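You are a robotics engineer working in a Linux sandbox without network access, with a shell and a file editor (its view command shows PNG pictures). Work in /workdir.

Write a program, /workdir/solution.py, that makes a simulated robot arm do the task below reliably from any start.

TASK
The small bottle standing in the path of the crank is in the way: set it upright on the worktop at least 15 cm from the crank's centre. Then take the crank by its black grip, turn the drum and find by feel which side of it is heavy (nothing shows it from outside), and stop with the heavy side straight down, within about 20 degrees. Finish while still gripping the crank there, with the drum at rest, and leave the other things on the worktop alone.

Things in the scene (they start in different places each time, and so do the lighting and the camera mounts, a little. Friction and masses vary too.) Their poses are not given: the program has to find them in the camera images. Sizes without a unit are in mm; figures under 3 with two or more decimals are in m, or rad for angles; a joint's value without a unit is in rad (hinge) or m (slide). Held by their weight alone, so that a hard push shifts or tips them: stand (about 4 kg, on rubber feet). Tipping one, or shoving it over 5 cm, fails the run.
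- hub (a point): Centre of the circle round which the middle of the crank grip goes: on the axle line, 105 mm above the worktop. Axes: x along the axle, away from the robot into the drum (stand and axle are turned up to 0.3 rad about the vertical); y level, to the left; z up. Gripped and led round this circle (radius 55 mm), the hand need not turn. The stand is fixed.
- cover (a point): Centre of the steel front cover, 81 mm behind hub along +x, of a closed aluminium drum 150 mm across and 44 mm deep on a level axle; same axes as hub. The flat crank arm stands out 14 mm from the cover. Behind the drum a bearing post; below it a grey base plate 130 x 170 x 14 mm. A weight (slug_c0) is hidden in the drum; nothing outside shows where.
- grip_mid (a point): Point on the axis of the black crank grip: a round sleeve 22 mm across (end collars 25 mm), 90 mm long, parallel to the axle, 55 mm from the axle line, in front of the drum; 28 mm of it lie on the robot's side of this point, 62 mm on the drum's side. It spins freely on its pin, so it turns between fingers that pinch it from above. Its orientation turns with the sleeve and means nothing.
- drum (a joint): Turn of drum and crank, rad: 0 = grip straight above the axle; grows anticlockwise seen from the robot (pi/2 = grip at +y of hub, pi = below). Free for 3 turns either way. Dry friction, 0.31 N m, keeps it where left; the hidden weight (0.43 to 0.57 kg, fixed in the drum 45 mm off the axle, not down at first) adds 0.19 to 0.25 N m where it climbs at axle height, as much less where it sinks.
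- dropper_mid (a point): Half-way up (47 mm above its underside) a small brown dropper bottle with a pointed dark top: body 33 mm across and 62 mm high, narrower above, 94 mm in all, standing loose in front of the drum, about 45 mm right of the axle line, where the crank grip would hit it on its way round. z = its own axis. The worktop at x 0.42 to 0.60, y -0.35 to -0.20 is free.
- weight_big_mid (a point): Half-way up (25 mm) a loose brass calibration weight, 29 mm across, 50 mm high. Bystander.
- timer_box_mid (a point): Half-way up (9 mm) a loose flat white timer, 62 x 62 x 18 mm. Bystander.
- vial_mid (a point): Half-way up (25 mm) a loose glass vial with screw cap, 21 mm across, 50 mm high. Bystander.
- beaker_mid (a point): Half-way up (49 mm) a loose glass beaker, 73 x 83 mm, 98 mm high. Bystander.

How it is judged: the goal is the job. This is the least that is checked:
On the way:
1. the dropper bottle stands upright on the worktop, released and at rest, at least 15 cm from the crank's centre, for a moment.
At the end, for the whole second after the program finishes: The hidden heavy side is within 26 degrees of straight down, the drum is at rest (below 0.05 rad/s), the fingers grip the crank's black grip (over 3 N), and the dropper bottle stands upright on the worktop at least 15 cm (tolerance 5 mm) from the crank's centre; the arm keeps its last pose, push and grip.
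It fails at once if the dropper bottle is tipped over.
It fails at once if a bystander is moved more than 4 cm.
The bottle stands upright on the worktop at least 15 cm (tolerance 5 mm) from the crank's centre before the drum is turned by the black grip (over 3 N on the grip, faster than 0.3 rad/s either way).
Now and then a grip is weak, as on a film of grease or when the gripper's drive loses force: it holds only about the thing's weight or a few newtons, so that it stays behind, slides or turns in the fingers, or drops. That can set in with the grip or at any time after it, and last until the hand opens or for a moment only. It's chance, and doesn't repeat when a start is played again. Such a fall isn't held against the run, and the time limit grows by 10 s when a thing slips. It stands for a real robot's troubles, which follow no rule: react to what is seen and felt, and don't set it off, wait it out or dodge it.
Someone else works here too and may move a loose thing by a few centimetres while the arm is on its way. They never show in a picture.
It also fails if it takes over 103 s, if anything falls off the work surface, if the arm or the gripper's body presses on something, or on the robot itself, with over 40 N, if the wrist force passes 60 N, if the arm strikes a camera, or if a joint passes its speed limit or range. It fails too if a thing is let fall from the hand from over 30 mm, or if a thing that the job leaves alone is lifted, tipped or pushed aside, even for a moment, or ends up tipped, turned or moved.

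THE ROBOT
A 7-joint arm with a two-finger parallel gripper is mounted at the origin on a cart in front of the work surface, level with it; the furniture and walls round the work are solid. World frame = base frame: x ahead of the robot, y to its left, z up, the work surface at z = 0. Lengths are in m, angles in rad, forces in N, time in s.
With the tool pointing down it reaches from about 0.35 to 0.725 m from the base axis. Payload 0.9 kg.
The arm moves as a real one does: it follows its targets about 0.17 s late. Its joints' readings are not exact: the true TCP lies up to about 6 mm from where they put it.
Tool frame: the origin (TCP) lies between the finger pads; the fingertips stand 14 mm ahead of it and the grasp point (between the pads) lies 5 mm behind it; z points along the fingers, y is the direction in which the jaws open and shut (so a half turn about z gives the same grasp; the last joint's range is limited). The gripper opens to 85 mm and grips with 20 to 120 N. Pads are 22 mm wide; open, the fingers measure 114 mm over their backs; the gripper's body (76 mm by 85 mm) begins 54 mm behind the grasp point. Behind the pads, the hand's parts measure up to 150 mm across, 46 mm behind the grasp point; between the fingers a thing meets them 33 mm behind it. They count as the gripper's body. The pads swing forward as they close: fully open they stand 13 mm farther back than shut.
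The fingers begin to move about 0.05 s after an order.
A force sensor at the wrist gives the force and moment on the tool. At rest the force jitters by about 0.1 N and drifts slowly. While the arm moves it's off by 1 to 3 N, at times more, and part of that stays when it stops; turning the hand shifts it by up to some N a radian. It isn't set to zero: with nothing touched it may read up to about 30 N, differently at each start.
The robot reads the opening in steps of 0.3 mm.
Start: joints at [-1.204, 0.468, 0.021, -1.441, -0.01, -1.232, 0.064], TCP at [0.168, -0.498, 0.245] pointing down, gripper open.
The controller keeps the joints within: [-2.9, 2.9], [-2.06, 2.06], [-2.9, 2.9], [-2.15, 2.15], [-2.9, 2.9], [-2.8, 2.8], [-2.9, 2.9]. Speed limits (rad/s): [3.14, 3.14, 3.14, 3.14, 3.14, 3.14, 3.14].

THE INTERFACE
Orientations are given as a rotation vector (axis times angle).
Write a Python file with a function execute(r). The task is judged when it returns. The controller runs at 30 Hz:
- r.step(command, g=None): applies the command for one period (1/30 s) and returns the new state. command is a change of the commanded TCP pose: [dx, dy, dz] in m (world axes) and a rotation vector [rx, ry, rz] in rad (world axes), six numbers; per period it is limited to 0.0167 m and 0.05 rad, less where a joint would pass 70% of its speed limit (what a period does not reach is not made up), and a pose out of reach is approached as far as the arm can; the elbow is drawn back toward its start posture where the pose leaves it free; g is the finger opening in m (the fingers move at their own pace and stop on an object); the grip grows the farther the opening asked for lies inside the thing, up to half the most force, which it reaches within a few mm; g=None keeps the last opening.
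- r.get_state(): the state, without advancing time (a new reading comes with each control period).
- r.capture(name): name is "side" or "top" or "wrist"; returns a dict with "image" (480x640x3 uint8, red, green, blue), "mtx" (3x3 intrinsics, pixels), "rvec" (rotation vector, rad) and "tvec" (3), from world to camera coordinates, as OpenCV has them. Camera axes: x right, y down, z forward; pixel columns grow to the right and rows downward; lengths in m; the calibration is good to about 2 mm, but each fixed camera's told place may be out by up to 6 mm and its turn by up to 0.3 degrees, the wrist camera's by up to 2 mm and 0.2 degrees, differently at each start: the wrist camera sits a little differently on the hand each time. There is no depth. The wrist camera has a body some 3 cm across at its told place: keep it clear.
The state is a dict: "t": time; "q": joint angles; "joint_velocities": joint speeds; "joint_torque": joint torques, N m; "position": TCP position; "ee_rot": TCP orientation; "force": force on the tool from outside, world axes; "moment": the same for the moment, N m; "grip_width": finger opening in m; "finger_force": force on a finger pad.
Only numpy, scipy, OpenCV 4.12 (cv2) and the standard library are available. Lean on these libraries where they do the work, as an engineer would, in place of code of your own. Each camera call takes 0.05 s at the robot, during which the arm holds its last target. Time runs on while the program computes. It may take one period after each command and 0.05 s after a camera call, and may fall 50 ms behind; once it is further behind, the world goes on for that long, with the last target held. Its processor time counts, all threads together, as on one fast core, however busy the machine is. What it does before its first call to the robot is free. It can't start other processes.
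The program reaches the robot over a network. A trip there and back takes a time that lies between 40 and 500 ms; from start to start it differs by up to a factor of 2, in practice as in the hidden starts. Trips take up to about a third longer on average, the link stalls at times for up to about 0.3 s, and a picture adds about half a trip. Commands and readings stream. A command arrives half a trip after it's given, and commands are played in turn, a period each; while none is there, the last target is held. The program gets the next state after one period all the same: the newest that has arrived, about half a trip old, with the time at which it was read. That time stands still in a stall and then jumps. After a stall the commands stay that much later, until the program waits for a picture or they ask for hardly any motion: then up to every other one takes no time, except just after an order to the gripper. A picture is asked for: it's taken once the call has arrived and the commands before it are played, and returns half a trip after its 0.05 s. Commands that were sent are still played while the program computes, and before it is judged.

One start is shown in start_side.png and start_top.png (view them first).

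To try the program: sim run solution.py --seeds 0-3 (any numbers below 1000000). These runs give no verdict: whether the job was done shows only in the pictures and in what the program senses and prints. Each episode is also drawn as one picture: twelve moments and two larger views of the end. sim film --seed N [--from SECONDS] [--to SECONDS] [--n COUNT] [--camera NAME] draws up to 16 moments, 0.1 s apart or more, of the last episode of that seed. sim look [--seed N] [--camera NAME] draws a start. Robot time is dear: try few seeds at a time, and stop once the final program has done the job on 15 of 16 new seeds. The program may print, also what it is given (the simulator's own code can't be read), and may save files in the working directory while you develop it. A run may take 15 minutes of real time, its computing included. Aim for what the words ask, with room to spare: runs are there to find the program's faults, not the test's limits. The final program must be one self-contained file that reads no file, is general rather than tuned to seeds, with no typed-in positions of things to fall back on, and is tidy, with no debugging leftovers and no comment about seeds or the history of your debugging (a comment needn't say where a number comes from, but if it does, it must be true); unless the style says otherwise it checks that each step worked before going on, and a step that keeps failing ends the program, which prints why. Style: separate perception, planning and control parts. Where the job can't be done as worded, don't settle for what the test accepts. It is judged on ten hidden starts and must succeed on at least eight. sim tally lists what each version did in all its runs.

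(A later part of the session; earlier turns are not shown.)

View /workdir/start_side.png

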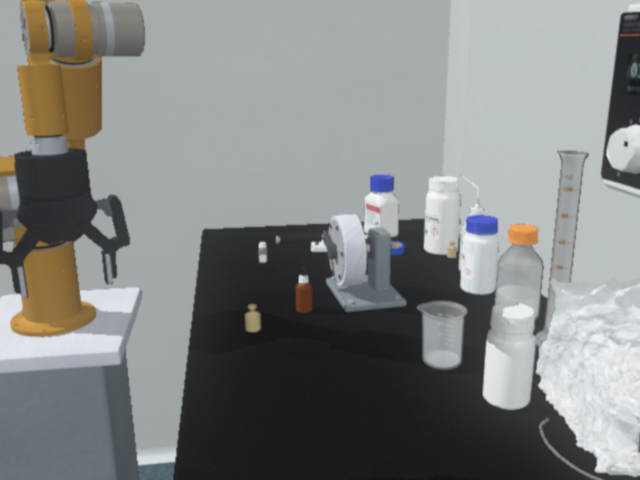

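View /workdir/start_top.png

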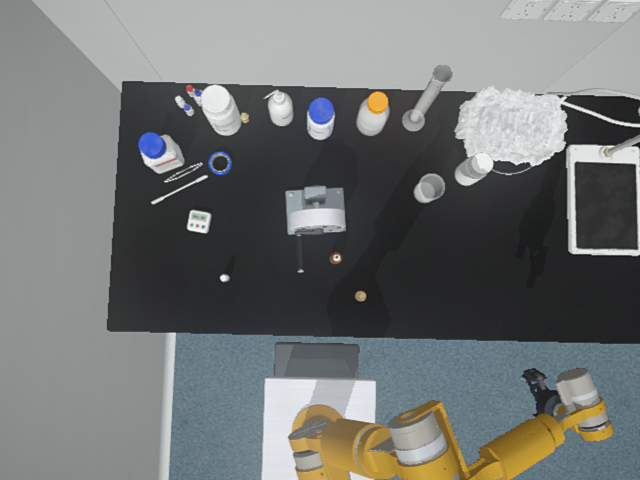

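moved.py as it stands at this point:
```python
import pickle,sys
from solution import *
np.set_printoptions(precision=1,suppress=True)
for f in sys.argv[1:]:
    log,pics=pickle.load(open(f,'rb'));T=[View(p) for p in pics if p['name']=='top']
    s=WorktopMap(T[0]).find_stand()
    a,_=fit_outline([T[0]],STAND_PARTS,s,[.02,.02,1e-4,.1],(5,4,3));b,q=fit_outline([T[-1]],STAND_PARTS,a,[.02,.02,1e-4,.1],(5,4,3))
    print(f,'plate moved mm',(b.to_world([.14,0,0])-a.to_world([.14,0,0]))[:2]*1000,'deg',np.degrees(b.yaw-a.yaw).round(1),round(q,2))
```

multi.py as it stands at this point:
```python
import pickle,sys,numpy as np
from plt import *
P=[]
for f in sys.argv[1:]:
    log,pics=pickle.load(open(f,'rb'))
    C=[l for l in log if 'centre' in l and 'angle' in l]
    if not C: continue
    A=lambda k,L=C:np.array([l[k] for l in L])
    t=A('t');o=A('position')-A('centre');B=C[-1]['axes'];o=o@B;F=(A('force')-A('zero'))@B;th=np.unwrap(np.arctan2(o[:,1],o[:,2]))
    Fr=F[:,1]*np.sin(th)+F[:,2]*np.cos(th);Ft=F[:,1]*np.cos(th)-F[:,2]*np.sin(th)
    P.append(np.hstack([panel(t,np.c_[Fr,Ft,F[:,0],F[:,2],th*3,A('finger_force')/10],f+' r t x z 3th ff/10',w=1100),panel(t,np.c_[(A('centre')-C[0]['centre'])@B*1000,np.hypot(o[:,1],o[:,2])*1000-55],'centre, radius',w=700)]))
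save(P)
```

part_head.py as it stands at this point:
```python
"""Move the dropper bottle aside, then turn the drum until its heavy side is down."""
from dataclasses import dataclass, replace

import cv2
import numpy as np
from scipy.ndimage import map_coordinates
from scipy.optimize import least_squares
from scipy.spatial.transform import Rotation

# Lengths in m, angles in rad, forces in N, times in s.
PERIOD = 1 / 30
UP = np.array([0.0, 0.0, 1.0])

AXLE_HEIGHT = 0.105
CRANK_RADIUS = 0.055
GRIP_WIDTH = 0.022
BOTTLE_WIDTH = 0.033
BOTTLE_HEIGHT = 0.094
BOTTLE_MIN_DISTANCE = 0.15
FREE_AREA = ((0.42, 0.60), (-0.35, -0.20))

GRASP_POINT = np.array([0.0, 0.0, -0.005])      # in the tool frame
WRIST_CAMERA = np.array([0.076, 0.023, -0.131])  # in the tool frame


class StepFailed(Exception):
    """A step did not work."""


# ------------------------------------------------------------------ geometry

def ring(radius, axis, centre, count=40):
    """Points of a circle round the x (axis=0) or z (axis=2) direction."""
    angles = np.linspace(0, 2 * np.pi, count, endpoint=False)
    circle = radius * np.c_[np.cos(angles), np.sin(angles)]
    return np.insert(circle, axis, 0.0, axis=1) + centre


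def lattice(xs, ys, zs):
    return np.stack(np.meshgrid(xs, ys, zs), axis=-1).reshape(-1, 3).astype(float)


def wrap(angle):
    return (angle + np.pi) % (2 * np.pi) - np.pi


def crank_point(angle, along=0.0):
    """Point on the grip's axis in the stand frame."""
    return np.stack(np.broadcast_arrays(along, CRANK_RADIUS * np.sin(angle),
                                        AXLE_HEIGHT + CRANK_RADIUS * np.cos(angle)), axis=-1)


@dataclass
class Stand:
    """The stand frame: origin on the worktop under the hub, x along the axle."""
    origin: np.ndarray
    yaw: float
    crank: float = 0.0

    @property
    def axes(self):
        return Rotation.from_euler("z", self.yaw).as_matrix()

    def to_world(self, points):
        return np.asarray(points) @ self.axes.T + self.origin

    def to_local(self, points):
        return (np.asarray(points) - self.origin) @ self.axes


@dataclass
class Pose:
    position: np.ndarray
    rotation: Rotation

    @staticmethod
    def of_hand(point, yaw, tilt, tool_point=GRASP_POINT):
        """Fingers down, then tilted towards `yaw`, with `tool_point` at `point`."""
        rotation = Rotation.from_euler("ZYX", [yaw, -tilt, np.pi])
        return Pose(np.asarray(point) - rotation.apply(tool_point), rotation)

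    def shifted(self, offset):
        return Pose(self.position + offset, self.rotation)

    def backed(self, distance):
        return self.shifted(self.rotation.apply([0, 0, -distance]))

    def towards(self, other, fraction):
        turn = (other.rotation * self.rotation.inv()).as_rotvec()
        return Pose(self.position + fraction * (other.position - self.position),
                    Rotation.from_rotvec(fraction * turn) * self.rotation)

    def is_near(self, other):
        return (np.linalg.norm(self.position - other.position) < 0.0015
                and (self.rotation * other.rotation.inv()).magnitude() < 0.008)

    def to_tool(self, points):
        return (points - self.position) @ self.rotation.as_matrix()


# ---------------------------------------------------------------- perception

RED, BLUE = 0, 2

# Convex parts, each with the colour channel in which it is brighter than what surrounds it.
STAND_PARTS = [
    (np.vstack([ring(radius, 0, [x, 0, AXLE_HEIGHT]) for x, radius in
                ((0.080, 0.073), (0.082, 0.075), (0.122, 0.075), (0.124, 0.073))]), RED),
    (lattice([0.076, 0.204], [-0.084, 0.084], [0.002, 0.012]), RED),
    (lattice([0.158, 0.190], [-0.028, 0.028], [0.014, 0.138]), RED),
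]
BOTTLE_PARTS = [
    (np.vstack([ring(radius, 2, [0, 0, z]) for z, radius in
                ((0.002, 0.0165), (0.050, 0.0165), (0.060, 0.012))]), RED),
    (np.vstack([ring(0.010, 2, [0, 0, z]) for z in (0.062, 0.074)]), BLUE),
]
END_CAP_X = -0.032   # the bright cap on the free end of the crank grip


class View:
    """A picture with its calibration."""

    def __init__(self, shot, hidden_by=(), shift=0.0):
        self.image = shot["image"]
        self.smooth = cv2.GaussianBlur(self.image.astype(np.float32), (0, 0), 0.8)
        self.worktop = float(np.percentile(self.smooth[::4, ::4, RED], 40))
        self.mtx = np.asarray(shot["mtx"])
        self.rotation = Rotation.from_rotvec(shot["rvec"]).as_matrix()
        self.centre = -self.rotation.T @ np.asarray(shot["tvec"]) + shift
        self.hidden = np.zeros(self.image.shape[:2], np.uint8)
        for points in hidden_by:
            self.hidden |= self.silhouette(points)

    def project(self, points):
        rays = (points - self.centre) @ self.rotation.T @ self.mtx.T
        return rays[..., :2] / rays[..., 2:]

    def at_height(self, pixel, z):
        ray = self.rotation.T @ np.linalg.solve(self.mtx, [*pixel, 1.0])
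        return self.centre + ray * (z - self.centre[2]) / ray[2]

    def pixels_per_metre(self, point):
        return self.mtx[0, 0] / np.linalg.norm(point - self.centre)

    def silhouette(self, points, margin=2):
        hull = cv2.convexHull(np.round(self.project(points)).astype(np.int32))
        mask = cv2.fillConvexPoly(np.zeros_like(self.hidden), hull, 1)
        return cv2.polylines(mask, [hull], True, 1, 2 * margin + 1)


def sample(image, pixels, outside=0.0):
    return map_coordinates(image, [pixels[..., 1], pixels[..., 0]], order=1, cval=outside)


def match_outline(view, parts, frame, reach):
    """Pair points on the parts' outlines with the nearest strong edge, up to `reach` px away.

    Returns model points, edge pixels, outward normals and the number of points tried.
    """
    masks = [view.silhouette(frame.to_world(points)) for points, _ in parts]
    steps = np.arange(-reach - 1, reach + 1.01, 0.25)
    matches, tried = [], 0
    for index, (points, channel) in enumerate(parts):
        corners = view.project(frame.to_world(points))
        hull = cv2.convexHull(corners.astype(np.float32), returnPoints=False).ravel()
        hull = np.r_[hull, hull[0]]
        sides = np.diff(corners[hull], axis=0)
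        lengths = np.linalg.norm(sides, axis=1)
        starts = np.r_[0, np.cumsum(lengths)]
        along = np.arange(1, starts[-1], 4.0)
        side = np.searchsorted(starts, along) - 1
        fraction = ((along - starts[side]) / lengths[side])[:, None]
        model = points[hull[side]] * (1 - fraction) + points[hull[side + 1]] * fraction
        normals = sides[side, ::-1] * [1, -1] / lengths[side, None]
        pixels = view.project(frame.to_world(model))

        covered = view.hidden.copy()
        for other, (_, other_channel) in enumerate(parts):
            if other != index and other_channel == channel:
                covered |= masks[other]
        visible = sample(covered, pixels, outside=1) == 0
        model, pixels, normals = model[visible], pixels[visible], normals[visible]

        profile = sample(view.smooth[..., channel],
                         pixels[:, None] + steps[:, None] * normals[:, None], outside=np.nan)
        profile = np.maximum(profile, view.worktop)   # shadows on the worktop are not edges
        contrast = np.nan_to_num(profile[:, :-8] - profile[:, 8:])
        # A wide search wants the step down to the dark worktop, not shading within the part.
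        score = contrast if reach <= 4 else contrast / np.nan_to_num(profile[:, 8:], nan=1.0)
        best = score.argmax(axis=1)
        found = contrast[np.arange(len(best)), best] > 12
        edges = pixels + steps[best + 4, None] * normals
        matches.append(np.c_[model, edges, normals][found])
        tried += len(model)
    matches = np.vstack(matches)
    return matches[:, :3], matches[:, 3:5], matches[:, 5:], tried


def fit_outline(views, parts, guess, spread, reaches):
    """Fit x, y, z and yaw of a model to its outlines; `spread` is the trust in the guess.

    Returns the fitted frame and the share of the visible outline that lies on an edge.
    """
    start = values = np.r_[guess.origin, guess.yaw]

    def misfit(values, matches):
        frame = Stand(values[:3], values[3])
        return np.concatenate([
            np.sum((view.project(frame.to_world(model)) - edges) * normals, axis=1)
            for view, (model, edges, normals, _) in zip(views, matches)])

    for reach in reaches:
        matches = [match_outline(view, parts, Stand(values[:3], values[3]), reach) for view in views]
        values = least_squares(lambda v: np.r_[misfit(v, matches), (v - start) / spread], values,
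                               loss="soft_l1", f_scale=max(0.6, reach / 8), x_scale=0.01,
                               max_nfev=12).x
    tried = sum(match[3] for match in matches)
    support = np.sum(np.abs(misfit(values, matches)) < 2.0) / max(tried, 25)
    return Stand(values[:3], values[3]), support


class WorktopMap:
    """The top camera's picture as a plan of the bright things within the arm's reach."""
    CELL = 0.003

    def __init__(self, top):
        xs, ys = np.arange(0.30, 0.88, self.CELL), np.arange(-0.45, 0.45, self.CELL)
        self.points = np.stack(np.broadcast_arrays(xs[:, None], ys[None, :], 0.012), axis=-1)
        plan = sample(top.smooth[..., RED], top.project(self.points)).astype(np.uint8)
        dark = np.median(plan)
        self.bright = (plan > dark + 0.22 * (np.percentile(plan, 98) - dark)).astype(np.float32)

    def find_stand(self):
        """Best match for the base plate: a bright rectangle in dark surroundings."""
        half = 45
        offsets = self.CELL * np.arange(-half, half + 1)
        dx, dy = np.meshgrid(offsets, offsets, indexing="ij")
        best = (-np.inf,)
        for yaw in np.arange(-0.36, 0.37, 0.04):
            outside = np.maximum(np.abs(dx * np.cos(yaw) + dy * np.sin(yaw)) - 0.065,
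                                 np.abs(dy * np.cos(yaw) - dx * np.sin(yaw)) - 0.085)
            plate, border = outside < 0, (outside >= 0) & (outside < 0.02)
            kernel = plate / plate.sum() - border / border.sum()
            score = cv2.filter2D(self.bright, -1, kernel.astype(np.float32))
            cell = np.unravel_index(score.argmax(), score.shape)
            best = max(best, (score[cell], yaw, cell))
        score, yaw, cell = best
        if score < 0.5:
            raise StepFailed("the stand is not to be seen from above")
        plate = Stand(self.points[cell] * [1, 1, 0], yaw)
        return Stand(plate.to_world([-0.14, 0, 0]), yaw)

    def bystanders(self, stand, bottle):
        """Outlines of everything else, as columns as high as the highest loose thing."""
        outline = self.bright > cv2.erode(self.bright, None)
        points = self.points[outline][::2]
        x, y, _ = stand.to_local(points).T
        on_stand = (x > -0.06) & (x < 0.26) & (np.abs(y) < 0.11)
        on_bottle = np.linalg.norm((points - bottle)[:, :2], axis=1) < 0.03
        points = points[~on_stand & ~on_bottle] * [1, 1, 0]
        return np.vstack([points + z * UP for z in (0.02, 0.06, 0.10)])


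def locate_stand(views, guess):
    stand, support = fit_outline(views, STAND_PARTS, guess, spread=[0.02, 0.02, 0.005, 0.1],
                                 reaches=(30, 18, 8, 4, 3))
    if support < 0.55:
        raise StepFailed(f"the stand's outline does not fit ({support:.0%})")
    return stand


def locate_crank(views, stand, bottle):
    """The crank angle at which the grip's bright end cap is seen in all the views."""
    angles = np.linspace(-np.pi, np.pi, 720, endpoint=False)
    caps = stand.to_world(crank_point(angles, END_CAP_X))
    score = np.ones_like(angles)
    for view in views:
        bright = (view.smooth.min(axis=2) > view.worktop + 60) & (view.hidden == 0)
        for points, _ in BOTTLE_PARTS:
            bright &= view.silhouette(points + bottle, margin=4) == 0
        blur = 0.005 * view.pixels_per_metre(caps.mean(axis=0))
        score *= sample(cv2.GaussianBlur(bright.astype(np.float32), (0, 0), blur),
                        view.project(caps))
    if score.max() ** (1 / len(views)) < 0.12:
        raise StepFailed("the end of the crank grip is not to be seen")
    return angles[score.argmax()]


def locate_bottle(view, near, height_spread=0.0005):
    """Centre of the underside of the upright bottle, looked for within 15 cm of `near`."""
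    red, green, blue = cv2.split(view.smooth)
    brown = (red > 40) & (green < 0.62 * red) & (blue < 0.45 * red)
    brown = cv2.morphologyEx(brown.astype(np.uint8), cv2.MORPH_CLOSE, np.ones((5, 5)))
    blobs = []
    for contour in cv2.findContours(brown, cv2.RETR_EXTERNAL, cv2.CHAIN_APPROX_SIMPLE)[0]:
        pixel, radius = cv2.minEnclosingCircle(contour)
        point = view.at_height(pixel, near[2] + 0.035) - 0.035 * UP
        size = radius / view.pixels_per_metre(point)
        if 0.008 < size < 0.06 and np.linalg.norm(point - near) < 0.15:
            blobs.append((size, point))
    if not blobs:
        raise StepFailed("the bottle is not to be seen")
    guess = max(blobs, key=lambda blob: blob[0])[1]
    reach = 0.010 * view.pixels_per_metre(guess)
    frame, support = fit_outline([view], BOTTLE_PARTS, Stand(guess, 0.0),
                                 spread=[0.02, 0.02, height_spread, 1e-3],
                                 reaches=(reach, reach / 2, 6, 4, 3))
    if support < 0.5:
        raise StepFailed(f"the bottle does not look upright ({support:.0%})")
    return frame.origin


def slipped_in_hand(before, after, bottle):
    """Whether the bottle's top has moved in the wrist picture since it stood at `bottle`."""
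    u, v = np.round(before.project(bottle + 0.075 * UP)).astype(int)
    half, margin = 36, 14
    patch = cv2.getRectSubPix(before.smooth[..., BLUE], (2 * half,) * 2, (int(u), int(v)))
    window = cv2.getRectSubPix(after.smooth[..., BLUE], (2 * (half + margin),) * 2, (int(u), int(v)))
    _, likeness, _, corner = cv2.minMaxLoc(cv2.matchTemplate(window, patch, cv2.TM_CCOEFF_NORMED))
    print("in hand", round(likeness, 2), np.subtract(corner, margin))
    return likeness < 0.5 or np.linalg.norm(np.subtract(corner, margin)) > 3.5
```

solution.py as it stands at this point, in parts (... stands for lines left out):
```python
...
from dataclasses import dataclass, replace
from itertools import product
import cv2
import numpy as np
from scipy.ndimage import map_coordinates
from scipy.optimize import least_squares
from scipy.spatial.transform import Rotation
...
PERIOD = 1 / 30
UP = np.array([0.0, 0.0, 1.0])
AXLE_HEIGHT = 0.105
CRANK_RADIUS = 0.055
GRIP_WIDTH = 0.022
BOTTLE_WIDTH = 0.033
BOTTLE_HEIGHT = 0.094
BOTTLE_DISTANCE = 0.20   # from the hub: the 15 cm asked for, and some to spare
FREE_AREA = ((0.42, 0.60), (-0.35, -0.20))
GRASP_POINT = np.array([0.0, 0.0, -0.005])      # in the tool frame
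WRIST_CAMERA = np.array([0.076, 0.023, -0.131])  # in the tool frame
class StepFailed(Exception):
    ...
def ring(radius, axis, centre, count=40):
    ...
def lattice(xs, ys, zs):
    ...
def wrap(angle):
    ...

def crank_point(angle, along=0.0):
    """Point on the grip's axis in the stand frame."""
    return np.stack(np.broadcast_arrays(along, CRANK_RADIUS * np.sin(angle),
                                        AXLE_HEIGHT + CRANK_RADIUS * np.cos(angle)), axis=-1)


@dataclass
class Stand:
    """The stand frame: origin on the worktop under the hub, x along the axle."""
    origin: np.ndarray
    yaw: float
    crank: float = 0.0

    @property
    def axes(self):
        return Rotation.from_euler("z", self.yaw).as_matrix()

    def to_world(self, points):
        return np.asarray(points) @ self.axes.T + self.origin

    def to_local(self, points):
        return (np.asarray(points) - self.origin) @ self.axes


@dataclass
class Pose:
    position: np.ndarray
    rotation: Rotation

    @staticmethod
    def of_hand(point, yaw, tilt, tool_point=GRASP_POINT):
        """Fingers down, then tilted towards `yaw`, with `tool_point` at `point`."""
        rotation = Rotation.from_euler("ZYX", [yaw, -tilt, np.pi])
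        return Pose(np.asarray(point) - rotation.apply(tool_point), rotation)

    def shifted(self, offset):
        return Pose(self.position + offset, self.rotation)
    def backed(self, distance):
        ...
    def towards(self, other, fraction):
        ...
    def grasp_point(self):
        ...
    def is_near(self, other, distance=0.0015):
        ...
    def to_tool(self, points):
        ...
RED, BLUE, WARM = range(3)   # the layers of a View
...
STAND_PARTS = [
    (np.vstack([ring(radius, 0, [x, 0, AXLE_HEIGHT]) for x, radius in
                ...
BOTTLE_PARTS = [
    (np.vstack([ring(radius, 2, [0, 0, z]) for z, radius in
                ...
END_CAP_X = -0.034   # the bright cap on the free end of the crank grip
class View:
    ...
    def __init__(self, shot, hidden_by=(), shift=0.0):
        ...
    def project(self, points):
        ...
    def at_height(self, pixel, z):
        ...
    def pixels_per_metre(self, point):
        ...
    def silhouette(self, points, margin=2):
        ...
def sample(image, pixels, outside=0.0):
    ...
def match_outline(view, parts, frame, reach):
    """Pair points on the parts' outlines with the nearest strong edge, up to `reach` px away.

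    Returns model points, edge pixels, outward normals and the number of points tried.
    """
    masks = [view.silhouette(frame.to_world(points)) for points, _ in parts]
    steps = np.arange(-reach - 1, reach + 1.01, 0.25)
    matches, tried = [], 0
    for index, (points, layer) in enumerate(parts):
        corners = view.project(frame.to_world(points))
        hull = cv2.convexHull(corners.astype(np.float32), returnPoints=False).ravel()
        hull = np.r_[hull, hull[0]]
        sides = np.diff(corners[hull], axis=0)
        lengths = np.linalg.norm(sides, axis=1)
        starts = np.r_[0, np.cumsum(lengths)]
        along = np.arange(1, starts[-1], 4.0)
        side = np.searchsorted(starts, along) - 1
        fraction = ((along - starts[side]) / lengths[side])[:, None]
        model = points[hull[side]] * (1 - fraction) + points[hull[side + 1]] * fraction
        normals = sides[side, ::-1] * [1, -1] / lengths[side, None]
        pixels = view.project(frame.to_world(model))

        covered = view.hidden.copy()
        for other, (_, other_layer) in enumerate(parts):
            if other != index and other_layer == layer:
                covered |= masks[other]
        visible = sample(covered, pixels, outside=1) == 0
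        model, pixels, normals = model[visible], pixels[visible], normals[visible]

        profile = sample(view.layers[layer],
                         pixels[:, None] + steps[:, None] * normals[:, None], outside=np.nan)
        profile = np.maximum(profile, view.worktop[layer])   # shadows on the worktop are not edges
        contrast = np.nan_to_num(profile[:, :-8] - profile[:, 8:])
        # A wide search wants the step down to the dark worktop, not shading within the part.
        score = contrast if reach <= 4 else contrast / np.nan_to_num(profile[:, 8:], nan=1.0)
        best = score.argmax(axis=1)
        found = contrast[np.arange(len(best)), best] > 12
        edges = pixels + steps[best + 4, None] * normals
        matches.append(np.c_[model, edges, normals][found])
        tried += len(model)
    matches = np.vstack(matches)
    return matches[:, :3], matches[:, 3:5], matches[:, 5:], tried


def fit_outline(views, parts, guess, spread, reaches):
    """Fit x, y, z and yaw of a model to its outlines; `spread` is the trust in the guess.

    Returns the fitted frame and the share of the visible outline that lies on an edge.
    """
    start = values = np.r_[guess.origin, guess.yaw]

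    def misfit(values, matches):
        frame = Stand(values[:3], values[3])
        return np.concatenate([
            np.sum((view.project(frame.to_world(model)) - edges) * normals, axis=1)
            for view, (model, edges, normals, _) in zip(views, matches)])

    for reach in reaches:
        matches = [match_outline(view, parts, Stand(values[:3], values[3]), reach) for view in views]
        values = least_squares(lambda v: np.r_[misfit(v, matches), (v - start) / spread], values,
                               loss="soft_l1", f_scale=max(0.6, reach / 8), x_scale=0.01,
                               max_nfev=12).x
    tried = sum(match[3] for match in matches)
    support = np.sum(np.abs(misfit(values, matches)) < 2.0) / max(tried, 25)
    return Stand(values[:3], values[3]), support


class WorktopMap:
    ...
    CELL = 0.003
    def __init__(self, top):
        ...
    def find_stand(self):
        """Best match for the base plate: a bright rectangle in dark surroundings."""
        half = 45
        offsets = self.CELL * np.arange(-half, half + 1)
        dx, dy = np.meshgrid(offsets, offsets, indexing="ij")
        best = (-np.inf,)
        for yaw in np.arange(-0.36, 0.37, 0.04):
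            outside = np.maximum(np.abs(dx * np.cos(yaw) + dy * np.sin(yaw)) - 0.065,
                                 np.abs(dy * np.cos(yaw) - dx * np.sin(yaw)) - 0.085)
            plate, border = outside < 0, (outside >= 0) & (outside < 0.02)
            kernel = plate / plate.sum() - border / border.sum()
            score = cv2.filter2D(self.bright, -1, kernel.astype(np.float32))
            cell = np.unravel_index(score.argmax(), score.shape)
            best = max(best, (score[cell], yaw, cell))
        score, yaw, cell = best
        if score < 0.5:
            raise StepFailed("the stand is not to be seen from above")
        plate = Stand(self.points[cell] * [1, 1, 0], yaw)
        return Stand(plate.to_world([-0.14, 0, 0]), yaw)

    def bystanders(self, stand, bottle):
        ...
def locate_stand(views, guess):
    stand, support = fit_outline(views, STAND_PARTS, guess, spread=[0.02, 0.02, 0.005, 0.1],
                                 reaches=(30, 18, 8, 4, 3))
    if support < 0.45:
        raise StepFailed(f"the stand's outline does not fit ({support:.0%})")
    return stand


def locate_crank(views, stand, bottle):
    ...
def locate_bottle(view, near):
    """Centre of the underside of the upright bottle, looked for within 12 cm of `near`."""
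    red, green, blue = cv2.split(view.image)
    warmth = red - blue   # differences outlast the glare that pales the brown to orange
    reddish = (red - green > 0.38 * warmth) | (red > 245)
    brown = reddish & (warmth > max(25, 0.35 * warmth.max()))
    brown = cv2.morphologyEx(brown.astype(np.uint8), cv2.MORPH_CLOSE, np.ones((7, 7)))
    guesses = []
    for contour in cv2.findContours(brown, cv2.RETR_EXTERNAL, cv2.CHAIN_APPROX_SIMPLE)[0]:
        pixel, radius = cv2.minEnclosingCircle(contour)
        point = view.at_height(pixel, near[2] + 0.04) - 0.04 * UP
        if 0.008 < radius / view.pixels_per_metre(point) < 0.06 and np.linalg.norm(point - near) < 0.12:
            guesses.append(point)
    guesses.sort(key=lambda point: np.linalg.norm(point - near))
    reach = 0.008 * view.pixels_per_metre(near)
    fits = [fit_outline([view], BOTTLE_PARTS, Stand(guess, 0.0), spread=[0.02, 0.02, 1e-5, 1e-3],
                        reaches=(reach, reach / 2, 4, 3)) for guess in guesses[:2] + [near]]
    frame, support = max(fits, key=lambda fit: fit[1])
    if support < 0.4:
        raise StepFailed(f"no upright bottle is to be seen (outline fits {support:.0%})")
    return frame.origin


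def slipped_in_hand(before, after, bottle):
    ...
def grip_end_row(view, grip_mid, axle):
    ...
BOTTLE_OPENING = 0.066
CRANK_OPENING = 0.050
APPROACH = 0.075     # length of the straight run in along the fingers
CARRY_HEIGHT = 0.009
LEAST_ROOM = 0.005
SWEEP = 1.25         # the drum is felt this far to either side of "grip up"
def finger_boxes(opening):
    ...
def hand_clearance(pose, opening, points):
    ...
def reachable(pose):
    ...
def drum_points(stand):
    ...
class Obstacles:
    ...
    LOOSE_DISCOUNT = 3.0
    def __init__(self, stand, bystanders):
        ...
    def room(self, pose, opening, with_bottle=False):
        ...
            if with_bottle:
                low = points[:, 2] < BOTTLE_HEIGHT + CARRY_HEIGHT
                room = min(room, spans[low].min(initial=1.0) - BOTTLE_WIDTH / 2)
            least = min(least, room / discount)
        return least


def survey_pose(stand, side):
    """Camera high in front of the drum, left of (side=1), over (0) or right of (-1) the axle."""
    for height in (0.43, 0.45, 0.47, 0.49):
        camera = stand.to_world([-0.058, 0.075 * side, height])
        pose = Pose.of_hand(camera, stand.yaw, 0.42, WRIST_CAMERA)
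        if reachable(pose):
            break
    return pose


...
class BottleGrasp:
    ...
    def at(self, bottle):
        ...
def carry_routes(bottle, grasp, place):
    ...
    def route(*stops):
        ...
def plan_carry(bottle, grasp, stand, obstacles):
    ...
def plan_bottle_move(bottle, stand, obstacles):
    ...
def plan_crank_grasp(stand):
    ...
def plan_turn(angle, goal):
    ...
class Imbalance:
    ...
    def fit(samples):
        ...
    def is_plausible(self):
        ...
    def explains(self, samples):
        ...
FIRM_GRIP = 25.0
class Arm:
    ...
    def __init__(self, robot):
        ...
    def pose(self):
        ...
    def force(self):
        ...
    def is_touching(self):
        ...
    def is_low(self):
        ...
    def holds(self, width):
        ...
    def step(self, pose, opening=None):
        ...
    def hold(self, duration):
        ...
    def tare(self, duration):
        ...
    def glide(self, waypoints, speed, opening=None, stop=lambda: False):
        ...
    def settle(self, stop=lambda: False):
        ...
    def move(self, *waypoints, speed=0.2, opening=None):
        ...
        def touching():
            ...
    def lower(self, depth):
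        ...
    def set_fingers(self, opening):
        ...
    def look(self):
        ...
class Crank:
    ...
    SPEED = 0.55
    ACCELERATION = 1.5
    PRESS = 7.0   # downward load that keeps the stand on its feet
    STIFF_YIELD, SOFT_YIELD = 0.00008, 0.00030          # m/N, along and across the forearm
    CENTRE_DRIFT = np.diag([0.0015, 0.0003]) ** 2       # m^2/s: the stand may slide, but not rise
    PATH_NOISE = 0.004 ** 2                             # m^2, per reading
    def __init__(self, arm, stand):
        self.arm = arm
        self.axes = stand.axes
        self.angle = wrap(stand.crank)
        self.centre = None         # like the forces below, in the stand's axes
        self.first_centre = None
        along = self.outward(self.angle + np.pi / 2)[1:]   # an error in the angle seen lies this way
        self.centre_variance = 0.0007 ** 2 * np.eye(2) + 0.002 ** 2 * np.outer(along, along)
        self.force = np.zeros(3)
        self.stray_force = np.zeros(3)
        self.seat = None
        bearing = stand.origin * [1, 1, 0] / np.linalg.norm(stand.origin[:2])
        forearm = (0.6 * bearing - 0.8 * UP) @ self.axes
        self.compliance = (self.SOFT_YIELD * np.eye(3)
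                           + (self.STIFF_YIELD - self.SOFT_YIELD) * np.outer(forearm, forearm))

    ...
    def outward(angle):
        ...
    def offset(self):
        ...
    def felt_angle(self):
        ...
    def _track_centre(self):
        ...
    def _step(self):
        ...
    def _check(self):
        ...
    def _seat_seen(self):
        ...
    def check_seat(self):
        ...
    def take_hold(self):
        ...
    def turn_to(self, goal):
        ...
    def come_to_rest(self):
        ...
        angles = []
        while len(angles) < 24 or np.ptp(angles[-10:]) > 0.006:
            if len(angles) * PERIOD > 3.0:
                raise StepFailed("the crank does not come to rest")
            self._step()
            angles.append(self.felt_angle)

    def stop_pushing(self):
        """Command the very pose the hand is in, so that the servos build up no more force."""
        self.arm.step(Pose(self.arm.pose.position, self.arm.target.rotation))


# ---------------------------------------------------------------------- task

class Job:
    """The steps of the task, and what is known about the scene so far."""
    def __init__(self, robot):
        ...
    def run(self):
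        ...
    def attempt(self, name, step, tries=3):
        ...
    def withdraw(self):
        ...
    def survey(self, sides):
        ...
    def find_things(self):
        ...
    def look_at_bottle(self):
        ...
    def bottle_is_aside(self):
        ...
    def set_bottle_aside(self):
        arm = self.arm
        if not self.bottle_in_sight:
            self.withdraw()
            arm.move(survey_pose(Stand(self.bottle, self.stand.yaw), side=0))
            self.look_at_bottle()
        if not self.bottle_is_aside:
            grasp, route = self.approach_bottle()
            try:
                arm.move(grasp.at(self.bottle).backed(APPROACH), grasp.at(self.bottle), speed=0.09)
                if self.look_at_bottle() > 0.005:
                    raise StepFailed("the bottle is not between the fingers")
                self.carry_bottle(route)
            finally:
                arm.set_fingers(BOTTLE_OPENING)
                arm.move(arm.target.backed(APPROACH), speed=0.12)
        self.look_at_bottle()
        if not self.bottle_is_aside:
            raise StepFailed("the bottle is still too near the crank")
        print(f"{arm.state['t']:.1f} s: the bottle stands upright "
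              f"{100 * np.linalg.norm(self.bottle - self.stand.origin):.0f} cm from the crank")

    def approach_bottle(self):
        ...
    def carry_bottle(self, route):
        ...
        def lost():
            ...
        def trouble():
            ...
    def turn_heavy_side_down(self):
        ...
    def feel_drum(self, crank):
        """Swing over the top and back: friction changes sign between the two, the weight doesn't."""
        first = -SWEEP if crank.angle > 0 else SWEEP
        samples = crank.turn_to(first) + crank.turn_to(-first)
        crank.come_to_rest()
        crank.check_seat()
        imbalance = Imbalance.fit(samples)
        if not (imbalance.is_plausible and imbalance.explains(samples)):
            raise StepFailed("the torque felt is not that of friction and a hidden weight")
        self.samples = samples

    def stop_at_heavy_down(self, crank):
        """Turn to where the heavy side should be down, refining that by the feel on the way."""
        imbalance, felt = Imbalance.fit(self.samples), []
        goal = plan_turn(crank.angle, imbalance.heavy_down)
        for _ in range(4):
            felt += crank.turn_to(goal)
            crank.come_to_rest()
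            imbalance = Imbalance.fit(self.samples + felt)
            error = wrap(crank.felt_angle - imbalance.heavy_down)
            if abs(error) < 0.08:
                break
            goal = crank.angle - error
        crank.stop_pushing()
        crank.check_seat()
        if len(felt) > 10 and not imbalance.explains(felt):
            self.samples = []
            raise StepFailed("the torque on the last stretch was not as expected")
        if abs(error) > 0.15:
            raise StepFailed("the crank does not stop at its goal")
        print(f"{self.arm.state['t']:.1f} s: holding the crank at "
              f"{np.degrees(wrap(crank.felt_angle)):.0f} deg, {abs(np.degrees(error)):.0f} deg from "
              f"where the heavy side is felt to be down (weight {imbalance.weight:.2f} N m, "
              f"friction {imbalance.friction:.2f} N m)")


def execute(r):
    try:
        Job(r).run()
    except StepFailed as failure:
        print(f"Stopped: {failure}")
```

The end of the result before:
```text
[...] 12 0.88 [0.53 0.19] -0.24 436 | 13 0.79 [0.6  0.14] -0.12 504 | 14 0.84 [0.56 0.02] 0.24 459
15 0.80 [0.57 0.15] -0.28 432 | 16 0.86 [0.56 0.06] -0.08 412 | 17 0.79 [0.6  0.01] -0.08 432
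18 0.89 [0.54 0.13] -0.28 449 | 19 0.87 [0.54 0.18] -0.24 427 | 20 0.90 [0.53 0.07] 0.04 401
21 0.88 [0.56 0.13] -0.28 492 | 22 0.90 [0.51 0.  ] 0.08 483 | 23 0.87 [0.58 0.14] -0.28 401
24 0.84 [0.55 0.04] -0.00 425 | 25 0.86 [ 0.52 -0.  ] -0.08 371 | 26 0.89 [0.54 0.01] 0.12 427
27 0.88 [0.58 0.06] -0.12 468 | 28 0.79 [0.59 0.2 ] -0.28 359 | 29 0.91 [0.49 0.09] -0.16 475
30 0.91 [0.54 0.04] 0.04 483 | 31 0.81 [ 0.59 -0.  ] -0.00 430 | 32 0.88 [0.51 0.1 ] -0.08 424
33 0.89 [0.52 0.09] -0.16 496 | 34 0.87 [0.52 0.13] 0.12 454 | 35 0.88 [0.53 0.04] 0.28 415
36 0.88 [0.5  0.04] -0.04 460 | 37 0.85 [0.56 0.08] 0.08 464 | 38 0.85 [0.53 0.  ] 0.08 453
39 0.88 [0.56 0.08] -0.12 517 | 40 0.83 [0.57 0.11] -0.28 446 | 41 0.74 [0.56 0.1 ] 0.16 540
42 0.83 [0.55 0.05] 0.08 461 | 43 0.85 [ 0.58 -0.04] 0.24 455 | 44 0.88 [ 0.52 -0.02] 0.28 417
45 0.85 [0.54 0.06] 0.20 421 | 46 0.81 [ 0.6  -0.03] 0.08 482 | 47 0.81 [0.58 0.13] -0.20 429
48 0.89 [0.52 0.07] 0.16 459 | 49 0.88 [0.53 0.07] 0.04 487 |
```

```bash
cd /workdir; python3 - <<'E'
s=open('solution.py').read()
def rep(a,b):
    global s
    assert a in s,a
    s=s.replace(a,b)
rep('''class Stand:
    """The stand frame: origin on the worktop under the hub, x along the axle."""
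    origin: np.ndarray
    yaw: float
    crank: float = 0.0
''','''class Frame:
    """The place of a thing that stands on the worktop."""
    origin: np.ndarray
    yaw: float = 0.0
''')
rep('''@dataclass
class Pose:''','''@dataclass
class Stand(Frame):
    """Origin on the worktop under the hub, x along the axle; crank angle 0 is grip up."""
    crank: float = 0.0


@dataclass
class Pose:''')
rep("frame = Stand(values[:3], values[3])","frame = Frame(values[:3], values[3])")
rep("        matches = [match_outline(view, parts, Stand(values[:3], values[3]), reach) for view in views]\n","        frame = Frame(values[:3], values[3])\n        matches = [match_outline(view, parts, frame, reach) for view in views]\n")
rep("return Stand(values[:3], values[3]), support","return Frame(values[:3], values[3]), support")
rep("plate = Stand(","plate = Frame(");rep("Stand(guess, 0.0)","Frame(guess)");rep("Stand(self.bottle, self.stand.yaw)","Frame(self.bottle, self.stand.yaw)")
rep("    stand, support = fit_outline","    frame, support = fit_outline");rep('''({support:.0%})")
    return stand
''','''({support:.0%})")
    return Stand(frame.origin, frame.yaw)
''')
rep("with the nearest strong edge, up to","with the strongest edge up to")
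rep("        if 0.008 < radius / view.pixels_per_metre(point) < 0.06 and np.linalg.norm(point - near) < 0.12:\n","        size = radius / view.pixels_per_metre(point)\n        if 0.008 < size < 0.06 and np.linalg.norm(point - near) < 0.12:\n")
rep("        along = self.outward(self.angle + np.pi / 2)[1:]   # an error in the angle seen lies this way\n","        # An error in the angle seen puts the centre off along the circle's tangent.\n        along = self.outward(self.angle + np.pi / 2)[1:]\n")
rep("Swing over the top and back: friction changes sign between the two, the weight doesn't.","Swing over the top and back: friction changes sign with that, the weight doesn't.")
rep('''def survey_pose(stand, side):
    """Camera high in front of the drum, left of (side=1), over (0) or right of (-1) the axle."""''','''def survey_pose(frame, side):
    """Camera looking down on a thing from its left (side=1), middle (0) or right (-1)."""''')
rep('''camera = stand.to_world([-0.058, 0.075 * side, height])
        pose = Pose.of_hand(camera, stand.yaw,''','''camera = frame.to_world([-0.058, 0.075 * side, height])
        pose = Pose.of_hand(camera, frame.yaw,''')
rep('''    def stop_pushing(self):
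        """Command the very pose the hand is in, so that the servos build up no more force."""
        self.arm.step(Pose(self.arm.pose.position, self.arm.target.rotation))
''','''    def hold_still(self):
        """Command the pose the hand is in, and check that crank and grip stay as they are."""
        self.arm.step(Pose(self.arm.pose.position, self.arm.target.rotation))
        self.arm.hold(0.6)
        self.check_seat()
        for _ in range(4):
            before = self.felt_angle
            self.check_seat()
            if abs(self.felt_angle - before) < 0.002:
                return
        raise StepFailed("the crank keeps creeping")
''')
a=s.index("        crank.stop_pushing()\n");b=s.index("def execute(")
s=s[:a]+'''        crank.hold_still()
        if len(felt) > 10 and not imbalance.explains(felt):
            self.samples = []
            raise StepFailed("the torque on the last stretch was not as expected")
        error = abs(wrap(crank.felt_angle - imbalance.heavy_down))
        if error > 0.15:
            raise StepFailed("the crank does not stop at its goal")
        print(f"{self.arm.state['t']:.1f} s: holding the crank at "
              f"{np.degrees(wrap(crank.felt_angle)):.0f} deg, {np.degrees(error):.0f} deg from "
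              f"where the heavy side is felt to be down (weight {imbalance.weight:.2f} N m, "
              f"friction {imbalance.friction:.2f} N m)")


'''+s[b:]
open('solution.py','w').write(s)
E
awk 'length>100' solution.py; sed -n '/^# -* planning/,/^class Crank/p' solution.py
cat > inj2.txt <<'E'

_find = Job.find_things
def _misplaced(self):
    _find(self); self.bottle = self.bottle + [0.022, -0.025, 0]; self.bottle_in_sight = SIGHT
Job.find_things = _misplaced
E
(cat solution.py inj2.txt wrap.txt; echo SIGHT=True) > devA.py; sim run devA.py --seeds 9 | cut -c1-160;(cat solution.py inj2.txt wrap.txt; echo SIGHT=False) > devB.py; sim run devB.py --seeds 11 | cut -c1-160; python3 moved.py $(ls -tr data/r_*|tail -2); python3 multi.py $(ls -tr data/r_*|tail -2)
python3 - <<'E'
import pickle,glob,numpy as np
for f in sorted(glob.glob('/workdir/data/r_*'))[-2:]:
    log,p=pickle.load(open(f,'rb'));a,b,c=[x['s'] for x in p[-3:]]
    print(f[-13:],'mm/s %.2f %.2f'%(np.linalg.norm(b['position']-a['position'])/(b['t']-a['t'])*1e3,np.linalg.norm(c['position']-b['position'])/(c['t']-b['t'])*1e3),round(c['finger_force']))
E
```

View /workdir/pics/m.png

```text
# ------------------------------------------------------------------ planning

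BOTTLE_OPENING = 0.066
CRANK_OPENING = 0.050
APPROACH = 0.075     # length of the straight run in along the fingers
CARRY_HEIGHT = 0.009
LEAST_ROOM = 0.005
SWEEP = 1.25         # the drum is felt this far to either side of "grip up"


def finger_boxes(opening):
    """Opposite corners of the two fingers in the tool frame."""
    return [np.array([[-0.012, side * opening / 2, -0.036],
                      [0.012, side * (opening / 2 + 0.016), 0.014]]) for side in (-1, 1)]


def hand_clearance(pose, opening, points):
    """Least distance from the fingers, linkage, body and camera to the points."""
    boxes = np.array(finger_boxes(opening) + [
        [[-0.020, -0.075, -0.075], [0.020, 0.075, -0.036]],
        [[-0.038, -0.043, -0.250], [0.038, 0.043, -0.059]],
        [WRIST_CAMERA - 0.018, WRIST_CAMERA + 0.018]])
    centres, halves = boxes.mean(axis=1), np.ptp(boxes, axis=1) / 2
    gaps = np.maximum(np.abs(pose.to_tool(points)[:, None] - centres) - halves, 0)
    return np.sqrt(np.einsum("ijk,ijk->ij", gaps, gaps).min(initial=1.0))


def reachable(pose):
    """Whether the elbow has room to spare, judged by the span from shoulder to wrist."""
    return 0.398 < np.linalg.norm(pose.backed(0.288).position - 0.255 * UP) < 0.74


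def drum_points(stand):
    rims = [ring(radius, 0, [x, 0, AXLE_HEIGHT], 32) for x, radius in
            ((0.081, 0.075), (0.103, 0.075), (0.125, 0.075), (0.075, 0.05), (0.067, 0.02))]
    plate = lattice([0.075, 0.10, 0.13], np.linspace(-0.085, 0.085, 12), [0.014])
    return stand.to_world(np.vstack(rims + [plate]))


class Obstacles:
    """Points on the stand and on the bystanders; the latter count as nearer, as they may move."""
    LOOSE_DISCOUNT = 3.0

    def __init__(self, stand, bystanders):
        grip = [ring(0.0125, 0, crank_point(stand.crank, x), 10)
                for x in np.linspace(-0.035, 0.070, 10)]
        fixed = np.vstack([drum_points(stand), stand.to_world(np.vstack(grip))])
        self.groups = ((fixed, 1.0), (bystanders, self.LOOSE_DISCOUNT))

    def room(self, pose, opening, with_bottle=False):
        least = np.inf
        for points, discount in self.groups:
            spans = np.linalg.norm((points - pose.position)[:, :2], axis=1)
            room = hand_clearance(pose, opening, points[spans < 0.2])
            if with_bottle:
                low = points[:, 2] < BOTTLE_HEIGHT + CARRY_HEIGHT
                room = min(room, spans[low].min(initial=1.0) - BOTTLE_WIDTH / 2)
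            least = min(least, room / discount)
        return least


def survey_pose(frame, side):
    """Camera looking down on a thing from its left (side=1), middle (0) or right (-1)."""
    for height in (0.43, 0.45, 0.47, 0.49):
        camera = frame.to_world([-0.058, 0.075 * side, height])
        pose = Pose.of_hand(camera, frame.yaw, 0.42, WRIST_CAMERA)
        if reachable(pose):
            break
    return pose


@dataclass
class BottleGrasp:
    yaw: float
    tilt: float

    def at(self, bottle):
        """Hand pose on the bottle: as low as its tip allows between the fingers."""
        height = BOTTLE_HEIGHT - 0.029 / np.cos(self.tilt)
        return Pose.of_hand(bottle + height * UP, self.yaw, self.tilt)


def carry_routes(bottle, grasp, place):
    """Candidate waypoint lists for a low carry, each with a penalty.

    Preferably the hand travels along the line of its jaws: a bottle that slips then has only
    a few mm to fall and stays upright between the pads.
    """
    def route(*stops):
        return [hold.at(point + CARRY_HEIGHT * UP) for hold, point in ((grasp, bottle), *stops)]

    for bend in (0.02, 0.07):
        turned = bottle
        for _ in range(3):
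            yaw = np.arctan2((place - turned)[0], (turned - place)[1])
            mean_yaw = (yaw + grasp.yaw) / 2
            turned = bottle + bend * np.array([np.sin(mean_yaw), -np.cos(mean_yaw), 0])
        aligned = replace(grasp, yaw=yaw)
        yield 0.02 * bend, route((aligned, turned), (aligned, place))
    yield 0.010, route((grasp, bottle + 0.2 * (place - bottle)), (grasp, place))


def plan_carry(bottle, grasp, stand, obstacles):
    """The hand's waypoints to a place in the free area, or None if there is no clear way."""
    (x_low, x_high), (y_low, y_high) = FREE_AREA
    places = lattice(np.linspace(x_low + 0.04, x_high - 0.04, 3), [y_high - 0.04, y_low + 0.06],
                     [bottle[2]])
    options = []
    for place in places[np.linalg.norm(places - stand.origin, axis=1) > BOTTLE_DISTANCE + 0.02]:
        for penalty, (first, turned, last) in carry_routes(bottle, grasp, place):
            path = [first.towards(turned, f) for f in (0.5, 1.0)]
            path += [turned.towards(last, f) for f in (0.1, 0.2, 0.35, 0.55, 0.8, 1.0)]
            path.append(last.backed(APPROACH))
            if all(map(reachable, path)):
                room = min(obstacles.room(pose, BOTTLE_WIDTH, with_bottle=True) for pose in path)
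                merit = min(room, 0.025) - penalty - 0.02 * np.linalg.norm(place - bottle)
                if room > LEAST_ROOM:
                    options.append((merit, [turned, last]))
    return max(options, key=lambda option: option[0], default=(0, None))[1]


def plan_bottle_move(bottle, stand, obstacles):
    """The plainest grasp with good clearance all the way in and a way on; and that way."""
    options = []
    for yaw, tilt in product(np.arange(-0.6, 1.61, 0.2), (0.05, 0.2, 0.35, 0.5, 0.65, 0.8)):
        grasp = BottleGrasp(yaw, tilt)
        path = [grasp.at(bottle).backed(d) for d in np.linspace(0, 2 * APPROACH, 7)]
        if all(map(reachable, path)):
            room = min(obstacles.room(pose, BOTTLE_OPENING) for pose in path)
            merit = min(room, 0.022) - 0.003 * abs(yaw) - 0.008 * abs(tilt - 0.45)
            if room > LEAST_ROOM:
                options.append((merit, grasp))
    for _, grasp in sorted(options, key=lambda option: -option[0])[:10]:
        if route := plan_carry(bottle, grasp, stand, obstacles):
            return grasp, route
    raise StepFailed("there is no clear way to take the bottle to the free area")


def plan_crank_grasp(stand):
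    """Hand on the grip, leaning back from the drum so that the camera clears it all round."""
    drum = drum_points(stand)
    circle = stand.to_world(crank_point(np.linspace(0, 2 * np.pi, 12, endpoint=False)))
    for tilt in (0.32, 0.26, 0.20, 0.14):
        path = [Pose.of_hand(point, stand.yaw, tilt) for point in circle]
        if all(reachable(p) and hand_clearance(p, GRIP_WIDTH, drum) > LEAST_ROOM for p in path):
            return Pose.of_hand(stand.to_world(crank_point(stand.crank)), stand.yaw, tilt)
    raise StepFailed("the hand cannot follow the crank all the way round")


def plan_turn(angle, goal):
    """Where to turn to for `goal`: over the top rather than through the bottom.

    Pulling the grip up from the bottom can lift the stand instead of turning the drum.
    """
    nearest = angle + wrap(goal - angle)
    return nearest if abs(nearest) < np.pi + 0.25 else wrap(goal)


@dataclass
class Imbalance:
    """Torque to turn the drum = friction * direction + weight * sin(angle - heavy_down)."""
    friction: float
    weight: float
    heavy_down: float

    @staticmethod
    def fit(samples):
        angle, direction, torque = np.asarray(samples).T
        basis = np.c_[direction, np.sin(angle), -np.cos(angle)]
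        friction, a, b = least_squares(lambda c: basis @ c - torque, [0.3, 0, 0],
                                       loss="soft_l1", f_scale=0.04).x
        return Imbalance(friction, np.hypot(a, b), np.arctan2(b, a))

    @property
    def is_plausible(self):
        return 0.23 < self.friction < 0.42 and 0.13 < self.weight < 0.33

    def explains(self, samples):
        angle, direction, torque = np.asarray(samples).T
        misfit = torque - self.friction * direction - self.weight * np.sin(angle - self.heavy_down)
        return np.sqrt(np.mean(misfit ** 2)) < 0.07


# ------------------------------------------------------------------- control

FIRM_GRIP = 25.0


class Arm:
    """Streams poses to the robot and keeps track of the commanded pose."""

    def __init__(self, robot):
        self.robot = robot
        self.state = robot.get_state()
        self.target = self.pose
        self.zero = self.state["force"]
        self.camera_error = 0.0   # of the wrist camera's told place, along the jaws

    @property
    def pose(self):
        return Pose(self.state["position"], Rotation.from_rotvec(self.state["ee_rot"]))

    @property
    def force(self):
        return self.state["force"] - self.zero

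    @property
    def is_touching(self):
        return np.linalg.norm(self.force) > 15

    @property
    def is_low(self):
        """Whether the fingers are down among the things on the worktop."""
        return self.target.position[2] < 0.22

    def holds(self, width):
        return (self.state["finger_force"] > FIRM_GRIP
                and abs(self.state["grip_width"] - width) < 0.006)

    def step(self, pose, opening=None):
        turn = (pose.rotation * self.target.rotation.inv()).as_rotvec()
        self.state = self.robot.step(np.r_[pose.position - self.target.position, turn], opening)
        self.target = pose

    def hold(self, duration):
        """Keep still; returns the states read meanwhile."""
        states = []
        for _ in range(round(duration / PERIOD)):
            self.step(self.target)
            states.append(self.state)
        return states

    def tare(self, duration):
        self.zero = np.mean([state["force"] for state in self.hold(duration)], axis=0)

    def glide(self, waypoints, speed, opening=None, stop=lambda: False):
        """One smooth run through the waypoints; returns False if `stop` cut it short."""
        poses = [self.target, *waypoints]
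        times = np.cumsum([0] + [
            max(np.linalg.norm(b.position - a.position) / speed,
                (b.rotation * a.rotation.inv()).magnitude() / 0.7, 1e-6)
            for a, b in zip(poses, poses[1:])])
        count = int((times[-1] + 0.25) / PERIOD)
        for u in np.linspace(0, 1, count + 1)[1:]:
            place = np.interp(u * u * (3 - 2 * u) * times[-1], times, np.arange(len(poses)))
            leg = min(int(place), len(poses) - 2)
            self.step(poses[leg].towards(poses[leg + 1], place - leg), opening)
            if stop():
                return False
        return True

    def settle(self, stop=lambda: False):
        """Wait for the arm to arrive; returns False if `stop` cut it short."""
        arrived = 0
        for _ in range(round(2.0 / PERIOD)):
            self.step(self.target)
            if stop():
                return False
            arrived = arrived + 1 if self.pose.is_near(self.target) else 0
            if arrived == 3:
                return True
        self.target = self.pose   # the controller has dropped part of the commands
        return True

    def move(self, *waypoints, speed=0.2, opening=None):
        """Free motion: arrive at the last waypoint, or back off and fail on a contact."""
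        self.zero = self.state["force"]

        def touching():
            return self.is_touching

        for _ in range(3):
            start = self.target
            if not (self.glide(waypoints, speed, opening, touching) and self.settle(touching)):
                travelled = np.linalg.norm(self.pose.position - start.position)
                self.glide([self.pose.towards(start, 0.02 / max(travelled, 0.02))], 0.3)
                self.settle()
                raise StepFailed("the hand touched something on its way")
            waypoints = waypoints[-1:]
            if self.target.is_near(waypoints[0]):
                return
        raise StepFailed("the arm did not reach its target")

    def lower(self, depth):
        """Creep straight down by `depth`, or until the load meets the worktop."""
        self.tare(0.2)
        start = self.target
        for lowered in np.r_[np.arange(0, depth, 0.004 * PERIOD), np.full(12, depth)]:
            self.step(start.shifted(-lowered * UP))
            if self.force[2] > 4:
                self.glide([start.shifted((self.pose.position - start.position)[2] * UP)], 0.05)
                break
        self.settle()

    def set_fingers(self, opening):
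        """Order an opening and wait until the fingers are there or have closed on something."""
        for _ in range(round(1.5 / PERIOD)):
            self.step(self.target, opening)
            gap = self.state["grip_width"] - opening
            if abs(gap) < 0.001 or (gap > 0 and self.state["finger_force"] > FIRM_GRIP):
                break

    def look(self):
        shot = self.robot.capture("wrist")
        self.state = self.robot.get_state()
        pose = self.pose
        fingers = [pose.position + pose.rotation.apply(lattice(*box.T))
                   for box in finger_boxes(self.state["grip_width"])]
        return View(shot, fingers, pose.rotation.apply([0, -self.camera_error, 0]))


class Crank:
seed 9: ran (50.83 s, 0.57 s of it while the program computed)
  peaks (forces smoothed over 0.04 s; joint_speed as a share of its limit): {'wrist_N': 17.76, 'joint_speed': 0.48}
  printed:
    21.8 s: the bottle stands upright 24 cm from the crank
    49.1 s: holding the crank at -113 deg, 1 deg from where the heavy side is felt to be down (weight 0.23 N m, friction 0.32 N m)
    data/r_218347413.pkl
seed 9 drawn, picture: /workdir/pics/film_36_9.png
1 run
seed 11: ran (62.34 s, 0.36 s of it while the program computed)
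  peaks (forces smoothed over 0.04 s; joint_speed as a share of its limit): {'wrist_N': 17.72, 'joint_speed': 0.64}
  printed:
    14.9 s, trying to set the bottle aside: the grip on the bottle is weak
    28.3 s: the bottle stands upright 33 cm from the crank
    60.3 s: holding the crank at -148 deg, 3 deg from where the heavy side is felt to be down (weight 0.22 N m, friction 0.32 N m)
    data/r_218430600.pkl
seed 11 drawn, picture: /workdir/pics/film_37_11.png
1 run
data/r_218347413.pkl plate moved mm [-1.2  0.6] deg -0.7 0.76
data/r_218430600.pkl plate moved mm [-0.9  1.5] deg -1.3 0.93
218347413.pkl mm/s 0.02 0.03 61
218430600.pkl mm/s 0.01 0.02 61
```

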